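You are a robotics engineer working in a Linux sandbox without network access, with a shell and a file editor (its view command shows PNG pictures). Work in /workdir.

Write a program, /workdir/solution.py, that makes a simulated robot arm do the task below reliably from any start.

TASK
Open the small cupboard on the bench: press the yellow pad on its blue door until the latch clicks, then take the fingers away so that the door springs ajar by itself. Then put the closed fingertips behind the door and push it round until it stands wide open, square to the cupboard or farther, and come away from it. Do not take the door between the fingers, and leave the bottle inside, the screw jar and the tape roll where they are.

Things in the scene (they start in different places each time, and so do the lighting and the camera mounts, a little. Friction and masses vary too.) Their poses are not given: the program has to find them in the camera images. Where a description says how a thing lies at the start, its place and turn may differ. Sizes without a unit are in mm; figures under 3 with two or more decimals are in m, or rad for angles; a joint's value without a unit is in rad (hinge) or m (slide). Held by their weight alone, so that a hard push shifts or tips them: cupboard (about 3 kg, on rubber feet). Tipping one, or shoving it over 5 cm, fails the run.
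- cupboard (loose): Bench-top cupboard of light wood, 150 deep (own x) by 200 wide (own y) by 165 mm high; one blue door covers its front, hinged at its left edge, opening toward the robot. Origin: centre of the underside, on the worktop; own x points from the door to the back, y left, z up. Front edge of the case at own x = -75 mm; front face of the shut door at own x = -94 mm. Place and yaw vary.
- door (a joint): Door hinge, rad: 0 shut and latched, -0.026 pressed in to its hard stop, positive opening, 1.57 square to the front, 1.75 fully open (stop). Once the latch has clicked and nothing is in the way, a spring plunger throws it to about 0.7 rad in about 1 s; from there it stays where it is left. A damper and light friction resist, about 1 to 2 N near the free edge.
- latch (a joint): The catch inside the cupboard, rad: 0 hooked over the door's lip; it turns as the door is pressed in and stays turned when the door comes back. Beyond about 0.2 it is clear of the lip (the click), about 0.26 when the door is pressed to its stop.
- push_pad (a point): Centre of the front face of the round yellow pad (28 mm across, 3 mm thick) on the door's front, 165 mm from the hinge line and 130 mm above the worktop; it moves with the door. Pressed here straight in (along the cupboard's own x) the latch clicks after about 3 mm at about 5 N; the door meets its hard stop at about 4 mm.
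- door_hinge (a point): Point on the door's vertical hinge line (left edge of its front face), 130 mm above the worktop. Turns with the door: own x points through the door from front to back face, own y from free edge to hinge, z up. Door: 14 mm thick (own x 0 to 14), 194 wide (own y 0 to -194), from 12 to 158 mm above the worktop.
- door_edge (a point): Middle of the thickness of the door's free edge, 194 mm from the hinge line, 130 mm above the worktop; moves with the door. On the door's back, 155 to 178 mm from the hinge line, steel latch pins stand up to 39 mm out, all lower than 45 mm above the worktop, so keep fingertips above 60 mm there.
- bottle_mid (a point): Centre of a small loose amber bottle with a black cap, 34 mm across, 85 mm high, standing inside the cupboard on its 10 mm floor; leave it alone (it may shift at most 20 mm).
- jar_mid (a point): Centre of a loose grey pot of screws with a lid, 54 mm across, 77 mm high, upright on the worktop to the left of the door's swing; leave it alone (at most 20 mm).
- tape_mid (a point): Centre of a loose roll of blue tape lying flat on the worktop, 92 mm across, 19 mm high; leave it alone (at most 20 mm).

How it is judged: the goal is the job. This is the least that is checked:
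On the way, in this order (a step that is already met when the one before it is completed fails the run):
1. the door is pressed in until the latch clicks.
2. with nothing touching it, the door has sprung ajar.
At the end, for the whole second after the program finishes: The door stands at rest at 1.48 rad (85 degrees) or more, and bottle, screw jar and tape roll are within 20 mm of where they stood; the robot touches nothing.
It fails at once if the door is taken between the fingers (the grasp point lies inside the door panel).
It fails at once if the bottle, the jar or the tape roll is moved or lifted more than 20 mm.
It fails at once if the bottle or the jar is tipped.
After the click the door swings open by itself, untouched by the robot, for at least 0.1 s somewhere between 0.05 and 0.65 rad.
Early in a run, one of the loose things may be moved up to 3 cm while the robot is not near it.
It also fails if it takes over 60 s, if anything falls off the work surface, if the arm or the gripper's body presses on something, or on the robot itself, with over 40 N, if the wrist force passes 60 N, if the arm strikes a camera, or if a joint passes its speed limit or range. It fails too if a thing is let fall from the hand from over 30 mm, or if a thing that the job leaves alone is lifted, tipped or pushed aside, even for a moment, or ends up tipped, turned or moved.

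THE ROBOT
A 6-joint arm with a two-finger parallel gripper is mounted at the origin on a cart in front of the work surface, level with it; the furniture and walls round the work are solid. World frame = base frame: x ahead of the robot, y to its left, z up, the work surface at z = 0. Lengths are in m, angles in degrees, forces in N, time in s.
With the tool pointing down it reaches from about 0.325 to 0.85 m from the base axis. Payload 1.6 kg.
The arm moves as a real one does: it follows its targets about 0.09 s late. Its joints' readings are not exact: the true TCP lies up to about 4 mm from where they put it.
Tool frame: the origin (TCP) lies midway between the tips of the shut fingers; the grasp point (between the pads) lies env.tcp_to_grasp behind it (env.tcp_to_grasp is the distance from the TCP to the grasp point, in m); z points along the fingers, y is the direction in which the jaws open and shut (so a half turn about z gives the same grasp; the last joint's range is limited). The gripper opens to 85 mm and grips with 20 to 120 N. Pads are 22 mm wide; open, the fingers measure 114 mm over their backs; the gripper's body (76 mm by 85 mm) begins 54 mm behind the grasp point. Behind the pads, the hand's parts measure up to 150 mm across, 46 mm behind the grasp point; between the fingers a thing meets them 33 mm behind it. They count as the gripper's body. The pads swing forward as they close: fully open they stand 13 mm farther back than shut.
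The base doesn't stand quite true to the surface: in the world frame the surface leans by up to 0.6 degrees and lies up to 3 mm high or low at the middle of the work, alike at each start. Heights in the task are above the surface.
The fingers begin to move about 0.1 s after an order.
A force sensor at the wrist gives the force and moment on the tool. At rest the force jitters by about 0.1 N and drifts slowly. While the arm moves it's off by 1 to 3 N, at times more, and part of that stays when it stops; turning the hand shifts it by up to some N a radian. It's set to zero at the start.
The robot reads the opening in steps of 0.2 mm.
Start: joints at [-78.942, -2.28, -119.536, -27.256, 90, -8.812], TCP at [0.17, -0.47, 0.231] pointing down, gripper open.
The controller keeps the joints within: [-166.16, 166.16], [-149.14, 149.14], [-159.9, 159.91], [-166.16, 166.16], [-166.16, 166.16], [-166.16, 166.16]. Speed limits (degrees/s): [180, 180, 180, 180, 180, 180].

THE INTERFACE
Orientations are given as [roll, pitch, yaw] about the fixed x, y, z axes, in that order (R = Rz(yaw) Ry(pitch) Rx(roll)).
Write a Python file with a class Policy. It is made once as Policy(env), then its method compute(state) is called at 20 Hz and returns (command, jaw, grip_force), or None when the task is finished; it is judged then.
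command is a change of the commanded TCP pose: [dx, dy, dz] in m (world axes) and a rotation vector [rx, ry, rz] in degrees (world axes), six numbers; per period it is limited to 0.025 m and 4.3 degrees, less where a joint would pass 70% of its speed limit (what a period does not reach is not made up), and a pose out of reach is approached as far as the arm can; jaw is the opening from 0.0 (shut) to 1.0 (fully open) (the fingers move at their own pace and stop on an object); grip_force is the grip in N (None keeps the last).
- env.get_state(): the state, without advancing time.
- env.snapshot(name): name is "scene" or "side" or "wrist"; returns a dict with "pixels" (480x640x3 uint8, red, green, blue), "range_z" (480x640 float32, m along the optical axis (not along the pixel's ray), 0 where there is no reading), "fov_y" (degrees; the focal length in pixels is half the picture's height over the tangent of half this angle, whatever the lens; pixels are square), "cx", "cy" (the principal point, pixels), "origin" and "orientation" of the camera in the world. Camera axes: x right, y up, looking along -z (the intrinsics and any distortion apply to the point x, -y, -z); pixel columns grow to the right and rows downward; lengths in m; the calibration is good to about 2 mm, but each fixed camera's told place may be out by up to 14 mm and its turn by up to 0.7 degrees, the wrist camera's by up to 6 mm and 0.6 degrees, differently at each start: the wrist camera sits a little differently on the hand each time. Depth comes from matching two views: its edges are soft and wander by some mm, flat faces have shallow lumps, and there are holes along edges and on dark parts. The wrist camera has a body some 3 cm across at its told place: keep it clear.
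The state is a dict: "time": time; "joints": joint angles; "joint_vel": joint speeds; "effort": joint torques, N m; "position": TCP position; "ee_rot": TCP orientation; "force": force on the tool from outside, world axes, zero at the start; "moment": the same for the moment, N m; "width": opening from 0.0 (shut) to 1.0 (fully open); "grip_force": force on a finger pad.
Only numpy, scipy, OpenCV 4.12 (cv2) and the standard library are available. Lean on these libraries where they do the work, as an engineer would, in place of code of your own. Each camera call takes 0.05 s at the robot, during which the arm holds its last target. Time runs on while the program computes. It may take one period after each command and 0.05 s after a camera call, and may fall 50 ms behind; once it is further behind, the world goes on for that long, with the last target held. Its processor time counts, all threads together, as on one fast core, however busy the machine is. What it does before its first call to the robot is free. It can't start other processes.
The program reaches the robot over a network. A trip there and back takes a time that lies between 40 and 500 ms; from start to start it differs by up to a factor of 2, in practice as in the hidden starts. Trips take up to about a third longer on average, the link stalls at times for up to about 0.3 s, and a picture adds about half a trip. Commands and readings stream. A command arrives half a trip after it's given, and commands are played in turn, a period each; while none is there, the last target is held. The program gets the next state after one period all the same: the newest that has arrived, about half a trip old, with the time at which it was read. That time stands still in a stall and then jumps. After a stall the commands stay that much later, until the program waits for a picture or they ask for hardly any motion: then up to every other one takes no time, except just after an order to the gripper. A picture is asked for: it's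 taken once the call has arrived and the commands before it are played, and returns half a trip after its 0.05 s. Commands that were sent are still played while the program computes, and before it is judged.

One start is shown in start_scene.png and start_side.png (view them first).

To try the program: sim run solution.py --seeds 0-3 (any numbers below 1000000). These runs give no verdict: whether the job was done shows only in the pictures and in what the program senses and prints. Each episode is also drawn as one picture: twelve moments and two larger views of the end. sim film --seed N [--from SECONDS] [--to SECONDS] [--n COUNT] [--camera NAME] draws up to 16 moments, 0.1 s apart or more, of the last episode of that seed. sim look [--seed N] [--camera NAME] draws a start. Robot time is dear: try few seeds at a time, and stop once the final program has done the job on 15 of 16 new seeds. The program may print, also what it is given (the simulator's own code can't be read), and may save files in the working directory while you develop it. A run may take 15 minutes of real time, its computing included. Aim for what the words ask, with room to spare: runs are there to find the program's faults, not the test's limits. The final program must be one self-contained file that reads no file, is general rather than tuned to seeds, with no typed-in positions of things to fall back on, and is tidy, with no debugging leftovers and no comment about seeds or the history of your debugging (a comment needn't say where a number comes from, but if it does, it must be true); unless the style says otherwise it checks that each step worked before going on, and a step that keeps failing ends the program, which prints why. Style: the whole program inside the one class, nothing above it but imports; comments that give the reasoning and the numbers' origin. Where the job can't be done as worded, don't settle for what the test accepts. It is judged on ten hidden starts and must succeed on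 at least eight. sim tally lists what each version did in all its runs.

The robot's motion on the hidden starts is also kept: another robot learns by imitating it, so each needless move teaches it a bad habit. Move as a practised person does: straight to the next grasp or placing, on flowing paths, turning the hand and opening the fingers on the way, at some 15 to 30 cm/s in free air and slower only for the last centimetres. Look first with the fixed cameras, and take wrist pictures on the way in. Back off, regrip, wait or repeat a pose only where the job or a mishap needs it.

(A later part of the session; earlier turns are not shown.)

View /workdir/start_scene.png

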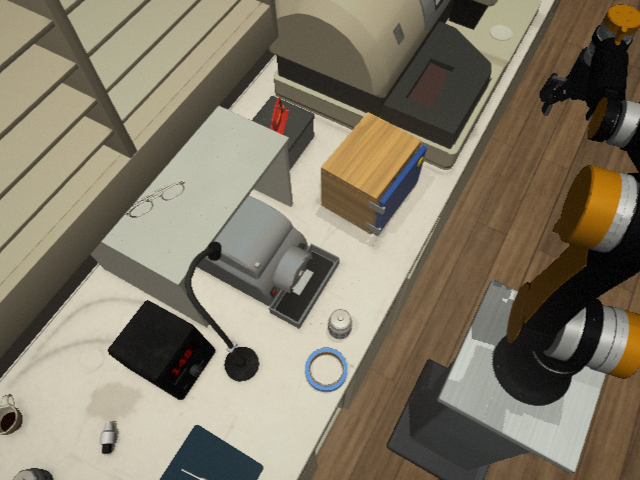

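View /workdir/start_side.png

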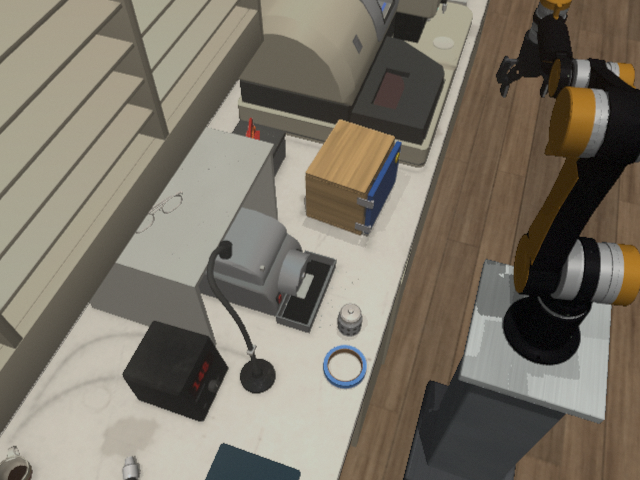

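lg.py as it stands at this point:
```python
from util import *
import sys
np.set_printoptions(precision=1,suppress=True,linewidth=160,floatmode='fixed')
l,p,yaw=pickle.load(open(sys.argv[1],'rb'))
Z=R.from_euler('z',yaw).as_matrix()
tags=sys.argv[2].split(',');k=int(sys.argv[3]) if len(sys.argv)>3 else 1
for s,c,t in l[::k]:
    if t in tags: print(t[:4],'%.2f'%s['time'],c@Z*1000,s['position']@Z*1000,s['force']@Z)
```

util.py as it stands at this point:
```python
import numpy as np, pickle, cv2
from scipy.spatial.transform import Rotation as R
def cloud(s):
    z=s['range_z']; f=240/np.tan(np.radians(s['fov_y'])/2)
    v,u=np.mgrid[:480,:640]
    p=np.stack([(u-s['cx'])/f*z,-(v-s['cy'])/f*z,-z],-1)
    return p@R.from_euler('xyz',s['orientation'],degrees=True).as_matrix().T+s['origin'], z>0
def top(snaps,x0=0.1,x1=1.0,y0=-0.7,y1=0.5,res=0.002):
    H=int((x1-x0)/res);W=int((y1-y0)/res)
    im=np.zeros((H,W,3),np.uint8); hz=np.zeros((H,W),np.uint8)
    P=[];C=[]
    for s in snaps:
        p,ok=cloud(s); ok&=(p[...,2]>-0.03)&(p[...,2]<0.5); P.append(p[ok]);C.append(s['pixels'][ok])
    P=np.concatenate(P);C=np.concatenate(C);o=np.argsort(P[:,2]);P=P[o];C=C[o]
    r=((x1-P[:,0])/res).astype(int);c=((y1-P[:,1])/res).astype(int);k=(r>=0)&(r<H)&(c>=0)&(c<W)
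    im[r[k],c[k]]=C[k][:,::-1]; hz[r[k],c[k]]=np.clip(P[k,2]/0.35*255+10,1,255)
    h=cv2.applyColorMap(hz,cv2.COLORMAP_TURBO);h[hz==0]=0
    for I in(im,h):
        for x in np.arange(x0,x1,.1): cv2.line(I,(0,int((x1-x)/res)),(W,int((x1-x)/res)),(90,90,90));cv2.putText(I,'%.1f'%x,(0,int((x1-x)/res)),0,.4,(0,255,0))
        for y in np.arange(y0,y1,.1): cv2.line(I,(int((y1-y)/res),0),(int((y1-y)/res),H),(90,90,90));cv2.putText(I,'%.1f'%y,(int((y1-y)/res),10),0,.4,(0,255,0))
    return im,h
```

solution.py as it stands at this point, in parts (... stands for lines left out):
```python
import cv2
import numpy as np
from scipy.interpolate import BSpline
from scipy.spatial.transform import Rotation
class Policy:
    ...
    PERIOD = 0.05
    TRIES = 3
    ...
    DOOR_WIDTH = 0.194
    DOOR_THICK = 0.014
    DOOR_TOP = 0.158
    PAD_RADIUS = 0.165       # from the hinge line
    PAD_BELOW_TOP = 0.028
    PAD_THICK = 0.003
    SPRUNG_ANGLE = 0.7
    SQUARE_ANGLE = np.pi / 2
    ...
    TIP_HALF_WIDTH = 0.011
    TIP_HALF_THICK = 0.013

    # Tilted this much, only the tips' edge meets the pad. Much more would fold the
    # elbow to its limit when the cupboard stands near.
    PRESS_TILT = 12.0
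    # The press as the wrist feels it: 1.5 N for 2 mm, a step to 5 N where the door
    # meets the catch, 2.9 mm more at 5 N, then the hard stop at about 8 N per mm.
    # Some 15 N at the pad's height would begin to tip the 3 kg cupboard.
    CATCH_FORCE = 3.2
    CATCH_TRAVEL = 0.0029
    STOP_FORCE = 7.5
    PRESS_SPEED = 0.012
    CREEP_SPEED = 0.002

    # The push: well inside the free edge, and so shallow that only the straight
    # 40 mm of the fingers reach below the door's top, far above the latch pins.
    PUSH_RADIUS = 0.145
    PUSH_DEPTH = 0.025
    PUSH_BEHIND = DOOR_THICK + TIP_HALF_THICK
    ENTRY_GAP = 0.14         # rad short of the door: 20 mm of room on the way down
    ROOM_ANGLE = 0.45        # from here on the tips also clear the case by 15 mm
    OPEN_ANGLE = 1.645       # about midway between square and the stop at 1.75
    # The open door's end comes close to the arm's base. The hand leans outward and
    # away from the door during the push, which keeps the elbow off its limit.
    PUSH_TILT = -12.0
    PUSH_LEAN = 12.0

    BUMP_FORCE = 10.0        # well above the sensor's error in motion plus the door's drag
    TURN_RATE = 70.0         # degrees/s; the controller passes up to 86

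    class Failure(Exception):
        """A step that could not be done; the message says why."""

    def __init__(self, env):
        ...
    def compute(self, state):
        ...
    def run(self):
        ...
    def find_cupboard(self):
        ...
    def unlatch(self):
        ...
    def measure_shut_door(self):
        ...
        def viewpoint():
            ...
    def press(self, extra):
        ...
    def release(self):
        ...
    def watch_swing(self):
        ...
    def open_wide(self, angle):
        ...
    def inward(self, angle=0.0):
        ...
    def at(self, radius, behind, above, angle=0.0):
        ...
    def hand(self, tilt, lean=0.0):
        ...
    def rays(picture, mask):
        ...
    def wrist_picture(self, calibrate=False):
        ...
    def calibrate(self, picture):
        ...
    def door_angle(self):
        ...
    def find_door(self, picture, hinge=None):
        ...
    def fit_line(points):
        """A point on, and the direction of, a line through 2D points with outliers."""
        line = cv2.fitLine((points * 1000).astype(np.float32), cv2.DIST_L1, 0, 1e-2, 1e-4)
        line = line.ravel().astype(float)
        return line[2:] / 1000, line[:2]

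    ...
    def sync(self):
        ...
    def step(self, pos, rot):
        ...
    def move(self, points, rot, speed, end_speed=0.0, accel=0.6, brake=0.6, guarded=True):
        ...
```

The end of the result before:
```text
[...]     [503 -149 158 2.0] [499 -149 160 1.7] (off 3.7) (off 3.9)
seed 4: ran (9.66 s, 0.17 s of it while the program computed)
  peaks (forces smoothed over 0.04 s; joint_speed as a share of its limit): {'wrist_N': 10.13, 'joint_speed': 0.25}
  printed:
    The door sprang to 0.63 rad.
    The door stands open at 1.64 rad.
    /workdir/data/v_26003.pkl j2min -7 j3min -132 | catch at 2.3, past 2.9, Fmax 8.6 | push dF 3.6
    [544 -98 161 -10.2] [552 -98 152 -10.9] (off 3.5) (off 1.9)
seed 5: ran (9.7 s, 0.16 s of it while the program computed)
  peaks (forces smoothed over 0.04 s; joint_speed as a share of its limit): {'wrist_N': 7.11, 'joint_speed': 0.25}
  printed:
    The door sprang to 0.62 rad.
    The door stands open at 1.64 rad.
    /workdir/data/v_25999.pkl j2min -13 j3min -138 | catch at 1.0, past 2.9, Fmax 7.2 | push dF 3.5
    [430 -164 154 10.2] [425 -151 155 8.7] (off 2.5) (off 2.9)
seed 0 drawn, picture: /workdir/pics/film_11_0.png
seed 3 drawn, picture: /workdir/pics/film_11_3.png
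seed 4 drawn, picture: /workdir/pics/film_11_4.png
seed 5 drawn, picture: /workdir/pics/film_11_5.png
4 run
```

```bash
cd /workdir; python3 lg.py data/v_25426.pkl press,release | sed -n 14,62p; echo; python3 lg.py data/v_24929.pkl press,release | sed -n 14,66p; python3 -c "
from util import *
import time,cProfile
from solution import Policy
l,p,y=pickle.load(open('data/v_25426.pkl','rb'))
class Env:
    def get_state(s): return p[1][2]
P=Policy(Env())
for q in p:
    t=time.time();P.find_door(q[1]);print(time.time()-t)
"
```

View /workdir/pics/film_11_3.png

```text
pres 2.87 [ 471.5 -328.2  130.0] [ 453.5 -330.8  150.7] [-0.6 -0.7 -0.6]
pres 2.92 [ 474.1 -328.2  129.5] [ 456.5 -330.0  142.4] [-1.6  0.3 -2.0]
pres 2.97 [ 475.3 -328.2  129.5] [ 460.1 -329.4  135.9] [-0.6 -0.5 -2.1]
pres 3.02 [ 475.9 -328.2  129.5] [ 464.3 -329.2  131.7] [-1.0 -0.2 -1.2]
pres 3.07 [ 476.5 -328.2  129.5] [ 468.2 -329.2  129.6] [-1.3 -0.7 -0.4]
pres 3.12 [ 477.1 -328.2  129.5] [ 471.6 -329.3  128.9] [-1.5  0.3 -0.7]
pres 3.17 [ 477.7 -328.2  129.5] [ 474.0 -328.9  129.0] [-0.8  0.2 -0.5]
pres 3.22 [ 478.3 -328.2  129.5] [ 475.7 -328.3  129.2] [-0.8 -0.6 -0.0]
pres 3.27 [ 478.9 -328.2  129.5] [ 476.7 -328.2  129.4] [-0.9 -0.1 -0.4]
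pres 3.32 [ 479.5 -328.2  129.5] [ 477.4 -328.4  129.6] [-0.7 -0.3 -0.2]
pres 3.37 [ 480.1 -328.2  129.5] [ 478.0 -328.5  129.7] [-1.2 -0.2 -0.6]
pres 3.42 [ 480.7 -328.2  129.5] [ 478.6 -328.6  129.8] [-1.2  0.1 -0.2]
pres 3.47 [ 481.3 -328.2  129.5] [ 479.2 -328.7  129.8] [-1.2  0.1 -0.3]
pres 3.52 [ 481.9 -328.2  129.5] [ 479.7 -328.7  129.7] [-1.1  0.1 -0.2]
pres 3.57 [ 482.5 -328.2  129.5] [ 480.2 -328.7  129.7] [-1.4  0.2 -0.0]
pres 3.62 [ 483.1 -328.2  129.5] [ 480.8 -328.7  129.6] [-1.0  0.1 -0.4]
pres 3.67 [ 483.7 -328.2  129.5] [ 481.3 -328.8  129.5] [-2.0  0.3  0.2]
pres 3.72 [ 484.3 -328.2  129.5] [ 481.7 -328.9  129.4] [-2.5  0.9  0.8]
pres 3.77 [ 484.9 -328.2  129.5] [ 482.2 -329.0  129.4] [-2.4  1.5  1.1]
pres 3.82 [ 485.4 -328.2  129.5] [ 482.8 -328.9  129.4] [-1.9  1.3  0.9]
pres 3.87 [ 486.0 -328.2  129.5] [ 483.3 -329.0  129.4] [-4.3  2.1  1.6]
pres 3.92 [ 486.1 -328.2  129.5] [ 483.7 -329.1  129.3] [-5.8  3.9  3.4]
pres 3.97 [ 486.2 -328.2  129.5] [ 484.2 -329.1  129.2] [-6.7  4.1  3.9]
pres 4.02 [ 486.3 -328.2  129.5] [ 484.7 -329.1  129.2] [-6.6  3.8  3.7]
pres 4.07 [ 486.4 -328.2  129.5] [ 485.2 -329.1  129.2] [-6.7  3.8  3.7]
pres 4.12 [ 486.5 -328.2  129.5] [ 485.5 -329.1  129.2] [-6.1  3.5  3.3]
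pres 4.17 [ 486.6 -328.2  129.5] [ 485.7 -329.1  129.2] [-5.8  3.4  3.0]
pres 4.22 [ 486.7 -328.2  129.5] [ 485.8 -329.1  129.2] [-5.5  3.3  2.9]
pres 4.27 [ 486.8 -328.2  129.5] [ 485.9 -329.1  129.2] [-5.4  3.4  2.8]
rele 4.32 [ 485.6 -328.2  130.7] [ 486.0 -329.1  129.3] [-5.5  3.2  2.8]
rele 4.37 [ 481.9 -328.1  134.5] [ 486.1 -329.1  129.2] [-5.7  3.1  2.8]
rele 4.42 [ 475.8 -327.6  140.8] [ 486.2 -329.1  129.2] [-6.3  3.5  3.2]
rele 4.47 [ 467.7 -326.2  149.6] [ 486.2 -329.1  129.2] [-6.1  3.2  4.0]
rele 4.52 [ 460.0 -323.7  158.4] [ 485.6 -329.0  129.6] [-1.5  1.0 -2.2]
rele 4.57 [ 453.8 -320.4  166.2] [ 483.2 -328.6  132.2] [-0.6  0.3 -1.6]
rele 4.62 [ 449.0 -316.6  172.9] [ 478.6 -327.8  137.4] [-0.2 -0.1 -1.9]
rele 4.67 [ 445.4 -312.5  178.5] [ 472.1 -326.6  145.1] [-0.0 -0.0 -0.2]
rele 4.72 [ 443.0 -308.6  182.8] [ 464.6 -325.4  154.0] [-0.4  1.1 -0.8]
rele 4.77 [ 441.5 -305.2  186.0] [ 457.7 -323.4  162.6] [-2.4 -0.2 -0.8]
rele 4.82 [ 440.6 -302.6  188.1] [ 452.4 -320.0  170.0] [-1.8  0.5 -0.6]
rele 4.87 [ 440.1 -300.9  189.4] [ 448.3 -316.1  176.2] [-1.4  1.4 -0.5]
rele 4.92 [ 440.0 -300.4  189.8] [ 445.3 -312.3  181.1] [-1.3  0.8 -0.7]
rele 4.97 [ 440.0 -300.4  189.8] [ 443.1 -309.0  184.9] [-1.6  0.2 -0.2]
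rele 5.02 [ 440.0 -300.4  189.8] [ 441.9 -306.0  187.5] [-0.6  0.2 -0.3]
rele 5.07 [ 440.0 -300.4  189.8] [ 441.4 -303.2  189.0] [-0.4 -0.4  0.1]
rele 5.12 [ 440.0 -300.4  189.8] [ 441.1 -301.7  189.6] [-2.2 -1.7 -0.4]
rele 5.17 [ 440.0 -300.4  189.8] [ 440.7 -301.2  189.7] [-0.9  0.1 -0.4]

pres 2.86 [ 452.7 -146.9  130.7] [ 428.9 -148.1  155.7] [-2.6 -2.5 -0.0]
pres 2.91 [ 456.5 -146.8  129.4] [ 432.7 -147.4  147.5] [-2.7 -2.0 -1.6]
pres 2.96 [ 459.1 -146.8  129.0] [ 437.3 -147.1  140.6] [-3.3 -1.6 -0.5]
pres 3.01 [ 460.4 -146.8  129.0] [ 442.2 -147.3  134.9] [-3.8 -3.2 -1.1]
pres 3.06 [ 461.0 -146.8  129.0] [ 446.9 -147.3  130.9] [-2.4 -1.4 -0.3]
pres 3.11 [ 461.6 -146.8  129.0] [ 451.2 -147.3  128.5] [-2.0 -0.8 -1.3]
pres 3.16 [ 462.2 -146.8  129.0] [ 454.8 -147.3  127.4] [-2.9 -1.9 -1.6]
pres 3.21 [ 462.8 -146.8  129.0] [ 457.4 -147.3  127.4] [-2.8 -2.2 -0.9]
pres 3.26 [ 463.4 -146.8  129.0] [ 459.1 -147.4  127.7] [-2.5 -1.6 -0.5]
pres 3.31 [ 464.0 -146.8  129.0] [ 460.1 -147.3  128.0] [-2.6 -2.0 -0.9]
pres 3.36 [ 464.6 -146.8  129.0] [ 461.0 -147.2  128.2] [-3.0 -2.2 -0.9]
pres 3.41 [ 465.2 -146.8  129.0] [ 461.8 -147.2  128.4] [-3.4 -2.0 -0.6]
pres 3.46 [ 465.8 -146.8  129.0] [ 462.6 -147.2  128.6] [-3.2 -1.7 -0.6]
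pres 3.51 [ 466.4 -146.8  129.0] [ 463.4 -147.2  128.7] [-3.0 -1.5 -1.0]
pres 3.56 [ 466.6 -146.8  129.0] [ 464.1 -147.1  128.9] [-2.9 -2.0 -0.9]
pres 3.61 [ 467.2 -146.8  129.0] [ 464.7 -147.1  128.8] [-3.2 -1.6 -1.3]
pres 3.66 [ 467.8 -146.8  129.0] [ 465.3 -147.0  128.7] [-3.3 -1.9 -1.1]
pres 3.71 [ 468.4 -146.8  129.0] [ 465.9 -147.0  128.7] [-3.0 -2.0 -0.9]
pres 3.76 [ 469.0 -146.8  129.0] [ 466.3 -147.0  128.7] [-3.0 -1.7 -0.7]
pres 3.81 [ 469.5 -146.8  129.0] [ 466.7 -147.0  128.6] [-3.0 -1.8 -1.0]
pres 3.86 [ 469.9 -146.8  129.0] [ 467.3 -147.0  128.6] [-3.2 -1.7 -0.7]
pres 3.91 [ 470.5 -146.8  129.0] [ 467.8 -147.0  128.5] [-4.4 -1.5  0.0]
pres 3.96 [ 471.0 -146.8  129.0] [ 468.4 -147.0  128.5] [-4.7 -1.4  0.1]
pres 4.01 [ 471.6 -146.8  129.0] [ 468.9 -147.0  128.5] [-4.7 -1.3  0.1]
pres 4.06 [ 472.1 -146.8  129.0] [ 469.4 -147.0  128.5] [-6.1 -1.3  1.3]
pres 4.11 [ 472.4 -146.8  129.0] [ 469.8 -147.1  128.4] [-7.9 -1.1  2.5]
pres 4.16 [ 472.5 -146.8  129.0] [ 470.2 -147.1  128.4] [-8.7 -1.5  2.7]
pres 4.21 [ 472.6 -146.8  129.0] [ 470.7 -147.1  128.4] [-8.8 -0.9  3.0]
pres 4.26 [ 472.7 -146.8  129.0] [ 471.3 -147.1  128.4] [-8.8 -1.1  3.1]
pres 4.31 [ 472.8 -146.8  129.0] [ 471.7 -147.1  128.4] [-8.4 -0.9  2.3]
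pres 4.36 [ 472.9 -146.8  129.0] [ 472.0 -147.1  128.4] [-8.2 -1.1  1.9]
pres 4.41 [ 473.0 -146.8  129.0] [ 472.1 -147.1  128.4] [-7.9 -1.0  1.9]
pres 4.46 [ 473.1 -146.8  129.0] [ 472.3 -147.0  128.4] [-8.3 -1.0  2.0]
pres 4.51 [ 473.2 -146.8  129.0] [ 472.3 -147.1  128.4] [-9.4 -0.9  2.8]
rele 4.56 [ 471.9 -146.8  130.3] [ 472.4 -147.1  128.4] [-10.3  -0.5   3.5]
rele 4.61 [ 468.2 -146.7  134.0] [ 472.4 -147.1  128.3] [-11.3  -0.4   4.2]
rele 4.66 [ 462.1 -146.2  140.4] [ 472.4 -147.1  128.3] [-12.2  -0.4   4.8]
rele 4.71 [ 453.8 -144.8  149.2] [ 472.5 -147.1  128.3] [-12.7  -0.4   5.7]
rele 4.76 [ 446.1 -142.3  158.0] [ 472.2 -147.0  128.5] [-6.9 -2.2  0.2]
rele 4.81 [ 439.7 -139.0  165.8] [ 470.5 -146.9  130.5] [-2.4 -2.7 -2.5]
rele 4.86 [ 434.7 -135.2  172.5] [ 466.4 -146.5  134.9] [-1.3 -2.7 -2.3]
rele 4.91 [ 431.0 -131.1  178.0] [ 460.2 -145.6  141.9] [-1.5 -2.4 -1.0]
rele 4.96 [ 428.4 -127.2  182.3] [ 453.0 -144.0  150.6] [-2.9 -2.3 -0.0]
rele 5.01 [ 426.7 -123.8  185.5] [ 446.2 -141.5  159.4] [-2.1 -2.7 -0.2]
rele 5.06 [ 425.7 -121.2  187.6] [ 440.4 -138.2  167.2] [-3.4 -2.8 -1.1]
rele 5.11 [ 425.1 -119.6  188.9] [ 435.7 -134.6  173.7] [-4.7 -2.3 -1.4]
rele 5.16 [ 425.0 -119.0  189.3] [ 432.2 -130.8  179.1] [-4.6 -3.0 -2.0]
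rele 5.21 [ 425.0 -119.0  189.3] [ 429.9 -126.7  183.2] [-2.9 -2.9 -0.9]
rele 5.26 [ 425.0 -119.0  189.3] [ 428.6 -122.7  186.2] [-2.5 -1.5 -0.1]
rele 5.31 [ 425.0 -119.0  189.3] [ 427.2 -120.8  188.1] [-2.6 -1.8 -1.0]
rele 5.36 [ 425.0 -119.0  189.3] [ 426.4 -119.5  188.9] [-3.2 -1.3 -0.3]
rele 5.41 [ 425.0 -119.0  189.3] [ 425.9 -118.9  189.1] [-3.3 -1.3 -0.9]
0.007787466049194336
0.0574491024017334
0.060245513916015625
0.05423426628112793
```

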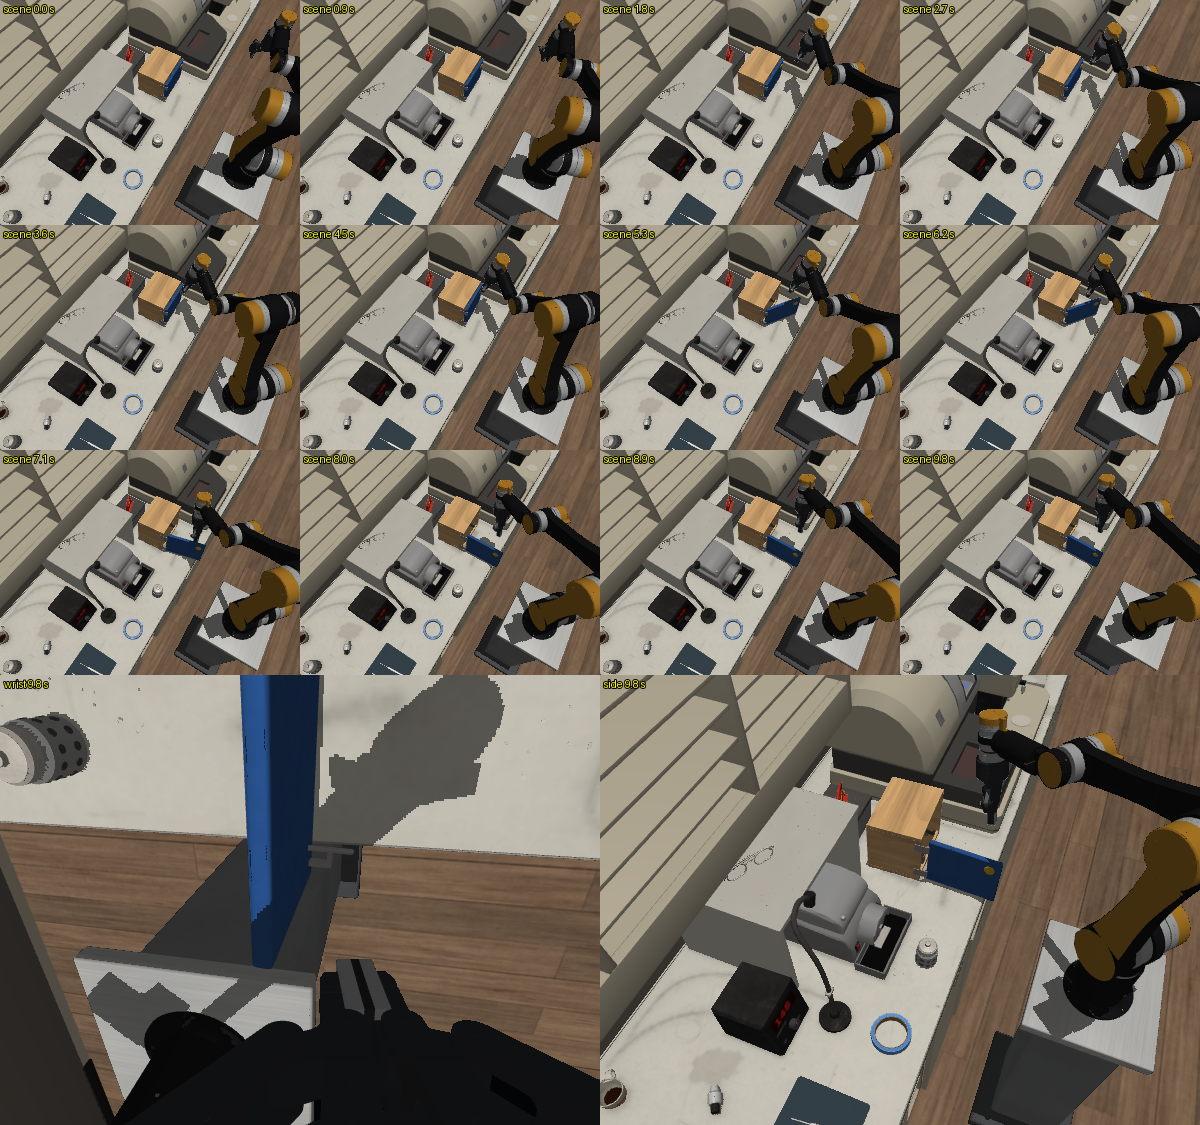

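```bash
cd /workdir; python3 - <<'E'
s=open('solution.py').read()
s=s.replace('''        line = cv2.fitLine((points * 1000).astype(np.float32), cv2.DIST_L1, 0, 1e-2, 1e-4)
''','''        sample = points[::len(points) // 500 + 1]   # enough, and the arm waits meanwhile
        line = cv2.fitLine((sample * 1000).astype(np.float32), cv2.DIST_L1, 0, 1e-2, 1e-4)
''')
s=s.replace("clear the case by 15 mm","clear the case by 20 mm")
s=s.replace("# Some 15 N at the pad's height would begin to tip the 3 kg cupboard.","# By its weight and depth, some 15 N at the pad would begin to tip the cupboard.")
open('solution.py','w').write(s)
E
python3 - <<'E'
from util import *
import glob,time
from solution import Policy
for f in glob.glob('data/v_*')+glob.glob('data/r*'):
    l,p,y=pickle.load(open(f,'rb'))
    print(f,np.max([np.linalg.norm(s[0]['force']) for s in l if s[2]=='']).round(1))
    if 'v_' in f:
        class Env:
            def get_state(s): return p[1][2]
        P=Policy(Env());t=time.time();h,y=P.find_door(p[1][1]);print(h.round(4),np.degrees(y),time.time()-t)
E
cat > fault.py <<'E'


Base2 = Policy
class Policy(Base2):
    n=0; m=0
    def press(s,extra):
        s.n+=1; s.CATCH_TRAVEL=0.0003 if s.n==1 else 0.0029
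        yield from super().press(extra)
    def move(s,*a,**k):
        r=yield from super().move(*a,**k)
        if s.tag=='open_wide': s.OPEN_ANGLE=1.645
        return r
    OPEN_ANGLE=1.35
E
cat solution.py tail.py fault.py > devf.py; sim run devf.py --seeds 6
```

```text
data/v_25999.pkl 3.5
[ 0.4249 -0.1505  0.155 ] 8.684166139102013 0.008932828903198242
data/v_25426.pkl 3.2
[ 0.4987 -0.1486  0.1598] 1.6827238843652885 0.008617639541625977
data/v_24929.pkl 4.7
[ 0.4716 -0.0865  0.1593] -12.570735812906944 0.00676727294921875
data/v_26003.pkl 4.6
[ 0.552  -0.0977  0.1516] -10.88415683274114 0.006554603576660156
data/r5_26888.pkl 5.5
data/r6_24206.pkl 2.7
seed 6: ran (18.64 s)
  peaks (forces smoothed over 0.04 s; joint_speed as a share of its limit): {'wrist_N': 14.77, 'joint_speed': 0.29}
  printed:
    The door sprang to 0.65 rad.
    The door stands open at 1.61 rad.
    /workdir/data/v_26908.pkl j2min -19 j3min -140 | catch at 5.2, past 3.3, Fmax 11.3 | push dF 3.5
    [449 -117 165 -2.6] [439 -123 162 -3.6] (off -0.2) (off -0.1) [437 -126 162 -3.6] (off 4.0) (off 4.2) (off 0.3)
seed 6 drawn, picture: /workdir/pics/film_12_6.png
1 run
```

```bash
cd /workdir; sed -i 's/BUMP_FORCE = 10.0 /BUMP_FORCE = 12.0 /' solution.py; sim run solution.py --seeds 100-107
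```

```text
seed 100: ran (9.41 s)
  peaks (forces smoothed over 0.04 s; joint_speed as a share of its limit): {'wrist_N': 7.29, 'joint_speed': 0.34}
  printed:
    The door sprang to 0.63 rad.
    The door stands open at 1.66 rad.
seed 101: ran (9.39 s)
  peaks (forces smoothed over 0.04 s; joint_speed as a share of its limit): {'wrist_N': 9.52, 'joint_speed': 0.24}
  printed:
    The door sprang to 0.65 rad.
    The door stands open at 1.64 rad.
seed 102: ran (9.45 s)
  peaks (forces smoothed over 0.04 s; joint_speed as a share of its limit): {'wrist_N': 12.69, 'joint_speed': 0.26}
  printed:
    The door sprang to 0.64 rad.
    The door stands open at 1.64 rad.
seed 103: ran (9.27 s)
  peaks (forces smoothed over 0.04 s; joint_speed as a share of its limit): {'wrist_N': 7.7, 'joint_speed': 0.27}
  printed:
    The door sprang to 0.64 rad.
    The door stands open at 1.64 rad.
seed 104: ran (9.19 s)
  peaks (forces smoothed over 0.04 s; joint_speed as a share of its limit): {'wrist_N': 13.18, 'joint_speed': 0.26}
  printed:
    The door sprang to 0.64 rad.
    The door stands open at 1.64 rad.
seed 105: ran (9.37 s)
  peaks (forces smoothed over 0.04 s; joint_speed as a share of its limit): {'wrist_N': 8.08, 'joint_speed': 0.3}
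  printed:
    The door sprang to 0.64 rad.
    The door stands open at 1.65 rad.
seed 106: ran (8.12 s)
  peaks (forces smoothed over 0.04 s; joint_speed as a share of its limit): {'wrist_N': 12.78, 'joint_speed': 0.33}
  printed:
    Stopped: the wrist camera has lost sight of the door.
seed 107: ran (9.16 s)
  peaks (forces smoothed over 0.04 s; joint_speed as a share of its limit): {'wrist_N': 8.37, 'joint_speed': 0.26}
  printed:
    The door sprang to 0.64 rad.
    The door stands open at 1.65 rad.
seed 100 drawn, picture: /workdir/pics/film_20_100.png
seed 101 drawn, picture: /workdir/pics/film_20_101.png
seed 102 drawn, picture: /workdir/pics/film_20_102.png
seed 103 drawn, picture: /workdir/pics/film_20_103.png
seed 104 drawn, picture: /workdir/pics/film_20_104.png
seed 105 drawn, picture: /workdir/pics/film_20_105.png
seed 106 drawn, picture: /workdir/pics/film_20_106.png
seed 107 drawn, picture: /workdir/pics/film_20_107.png
8 run
```

```bash
cd /workdir; cat solution.py tail.py > dev.py; sim run dev.py --seeds 106; ls -t data | head -1
```

View /workdir/pics/film_20_106.png

```text
seed 106: ran (8.12 s)
  peaks (forces smoothed over 0.04 s; joint_speed as a share of its limit): {'wrist_N': 12.78, 'joint_speed': 0.33}
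  printed:
    Stopped: the wrist camera has lost sight of the door.
    /workdir/data/v_26871.pkl j2min -14 j3min -144 | catch at 6.3, past 2.6, Fmax 10.3 | push dF 0.0
    [420 -108 166 -0.8] [420 -82 160 -1.9] None None None
seed 106 drawn, picture: /workdir/pics/film_21_106.png
1 run
v_26871.pkl
```

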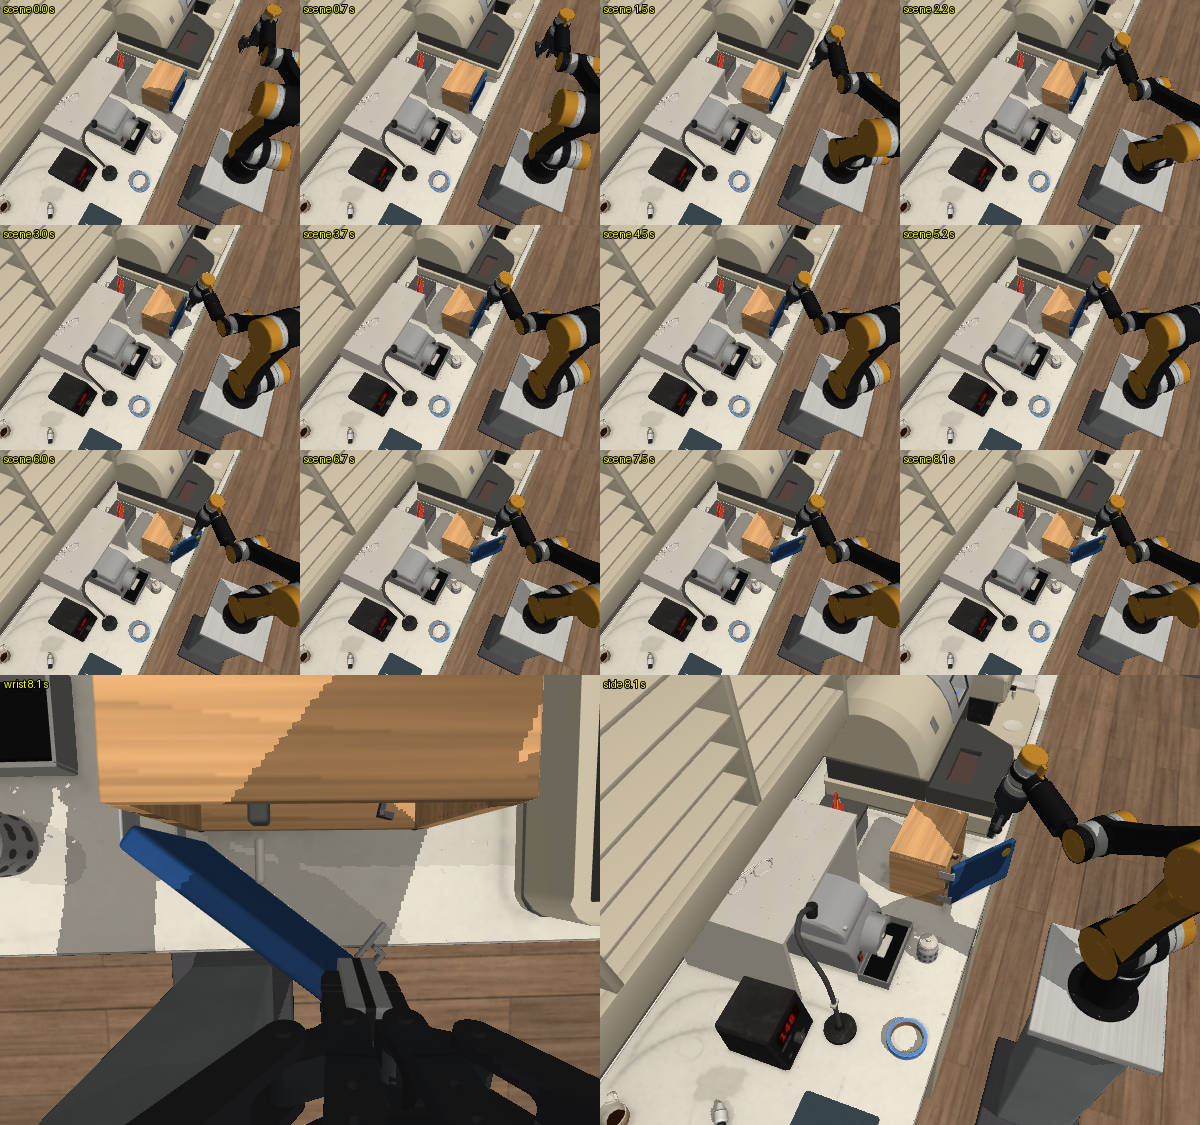

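```bash
cd /workdir; python3 - <<'E'
from util import *
l,p,y=pickle.load(open('data/v_26871.pkl','rb'))
rows=[]
for _,a,_ in p[:3]:
    hsv=cv2.cvtColor(a['pixels'],cv2.COLOR_RGB2HSV);b=cv2.inRange(hsv,(100,110,25),(125,255,255))
    C,ok=cloud(a);z=cv2.applyColorMap(np.clip(C[...,2]/0.25*255,0,255).astype(np.uint8),cv2.COLORMAP_TURBO);z[~ok]=0
    rows.append(np.hstack([a['pixels'][...,::-1],cv2.cvtColor(b,cv2.COLOR_GRAY2BGR),z]))
    print((b>0).sum(),((b>0)&ok).sum(),np.percentile(hsv[b>0],[2,25,50,98],axis=0))
cv2.imwrite('u.png',np.vstack(rows))
E
python3 lg.py data/v_26871.pkl press | tail -62 | awk 'NR%2'
```

View /workdir/u.png

```text
1488 1478 [[104. 116.  42.]
 [106. 154.  54.]
 [108. 191. 103.]
 [111. 230. 231.]]
8266 8226 [[107. 110. 103.]
 [108. 117. 110.]
 [109. 151. 134.]
 [111. 176. 159.]]
4489 4436 [[108. 111.  84.]
 [108. 129. 105.]
 [109. 142. 110.]
 [110. 157. 159.]]
pres 2.15 [ 368.1 -260.0  201.4] [ 367.8 -261.0  203.9] [-1.7 -1.2 -0.2]
pres 2.26 [ 369.4 -256.9  193.2] [ 367.8 -260.9  203.5] [-1.8 -1.6  0.0]
pres 2.36 [ 372.1 -251.8  179.7] [ 368.3 -260.1  200.0] [-1.7 -0.8  0.5]
pres 2.46 [ 376.4 -245.6  163.5] [ 369.8 -256.8  191.2] [-1.9 -1.4  1.0]
pres 2.56 [ 382.5 -239.6  147.9] [ 372.7 -251.5  177.3] [-2.5 -0.1 -0.2]
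pres 2.66 [ 391.1 -234.9  135.6] [ 377.0 -245.3  161.1] [-2.5 -2.2 -0.7]
pres 2.76 [ 399.5 -233.0  130.7] [ 383.4 -239.4  145.7] [-0.7 -0.8 -1.2]
pres 2.86 [ 403.6 -232.8  130.2] [ 391.2 -234.4  133.7] [-1.9 -1.5 -1.6]
pres 2.96 [ 404.8 -232.8  130.2] [ 398.5 -231.7  128.5] [-0.2 -1.5 -0.7]
pres 3.06 [ 406.0 -232.8  130.2] [ 403.1 -231.6  128.8] [-0.9 -1.7  0.1]
pres 3.16 [ 407.2 -232.8  130.2] [ 404.8 -232.0  129.2] [-1.4 -1.5 -0.1]
pres 3.26 [ 408.4 -232.8  130.2] [ 406.1 -232.2  129.5] [-1.2 -1.3 -0.4]
pres 3.35 [ 409.6 -232.8  130.2] [ 407.3 -232.4  129.5] [-1.6 -1.2 -0.1]
pres 3.46 [ 410.8 -232.8  130.2] [ 408.6 -232.5  129.6] [-1.2 -1.2 -0.5]
pres 3.56 [ 412.0 -232.8  130.2] [ 409.9 -232.5  129.6] [-1.3 -1.4 -0.2]
pres 3.66 [ 413.2 -232.8  130.2] [ 411.1 -232.5  129.6] [-1.5 -1.3 -0.4]
pres 3.75 [ 414.4 -232.8  130.2] [ 412.2 -232.6  129.6] [-1.8 -0.6 -0.2]
pres 3.85 [ 415.6 -232.8  130.2] [ 413.3 -232.6  129.6] [-3.3 -0.5  0.4]
pres 3.96 [ 415.8 -232.8  130.2] [ 414.5 -232.7  129.6] [-3.4 -0.1  0.3]
pres 4.05 [ 416.0 -232.8  130.2] [ 415.2 -232.8  129.5] [-7.3  1.9  2.7]
pres 4.16 [ 416.2 -232.8  130.2] [ 415.5 -232.8  129.5] [-7.1  1.7  2.7]
pres 4.25 [ 416.4 -232.8  130.2] [ 415.7 -232.7  129.5] [-7.0  1.7  2.8]
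pres 4.36 [ 416.6 -232.8  130.2] [ 415.9 -232.7  129.5] [-7.2  1.7  3.0]
pres 4.46 [ 416.8 -232.8  130.2] [ 416.1 -232.7  129.5] [-7.1  1.9  2.7]
pres 4.56 [ 417.0 -232.8  130.2] [ 416.3 -232.7  129.5] [-7.0  2.0  2.7]
pres 4.66 [ 417.2 -232.8  130.2] [ 416.5 -232.7  129.5] [-7.1  1.8  2.6]
pres 4.76 [ 417.4 -232.8  130.2] [ 416.7 -232.7  129.5] [-7.1  1.6  2.7]
pres 4.86 [ 417.6 -232.8  130.2] [ 416.9 -232.7  129.5] [-7.0  1.9  2.7]
pres 4.96 [ 417.8 -232.8  130.2] [ 417.1 -232.7  129.5] [-6.9  1.7  2.8]
pres 5.06 [ 418.0 -232.8  130.2] [ 417.3 -232.7  129.4] [-7.2  1.9  2.8]
pres 5.15 [ 418.2 -232.8  130.2] [ 417.4 -232.8  129.4] [-8.8  2.6  3.8]
```

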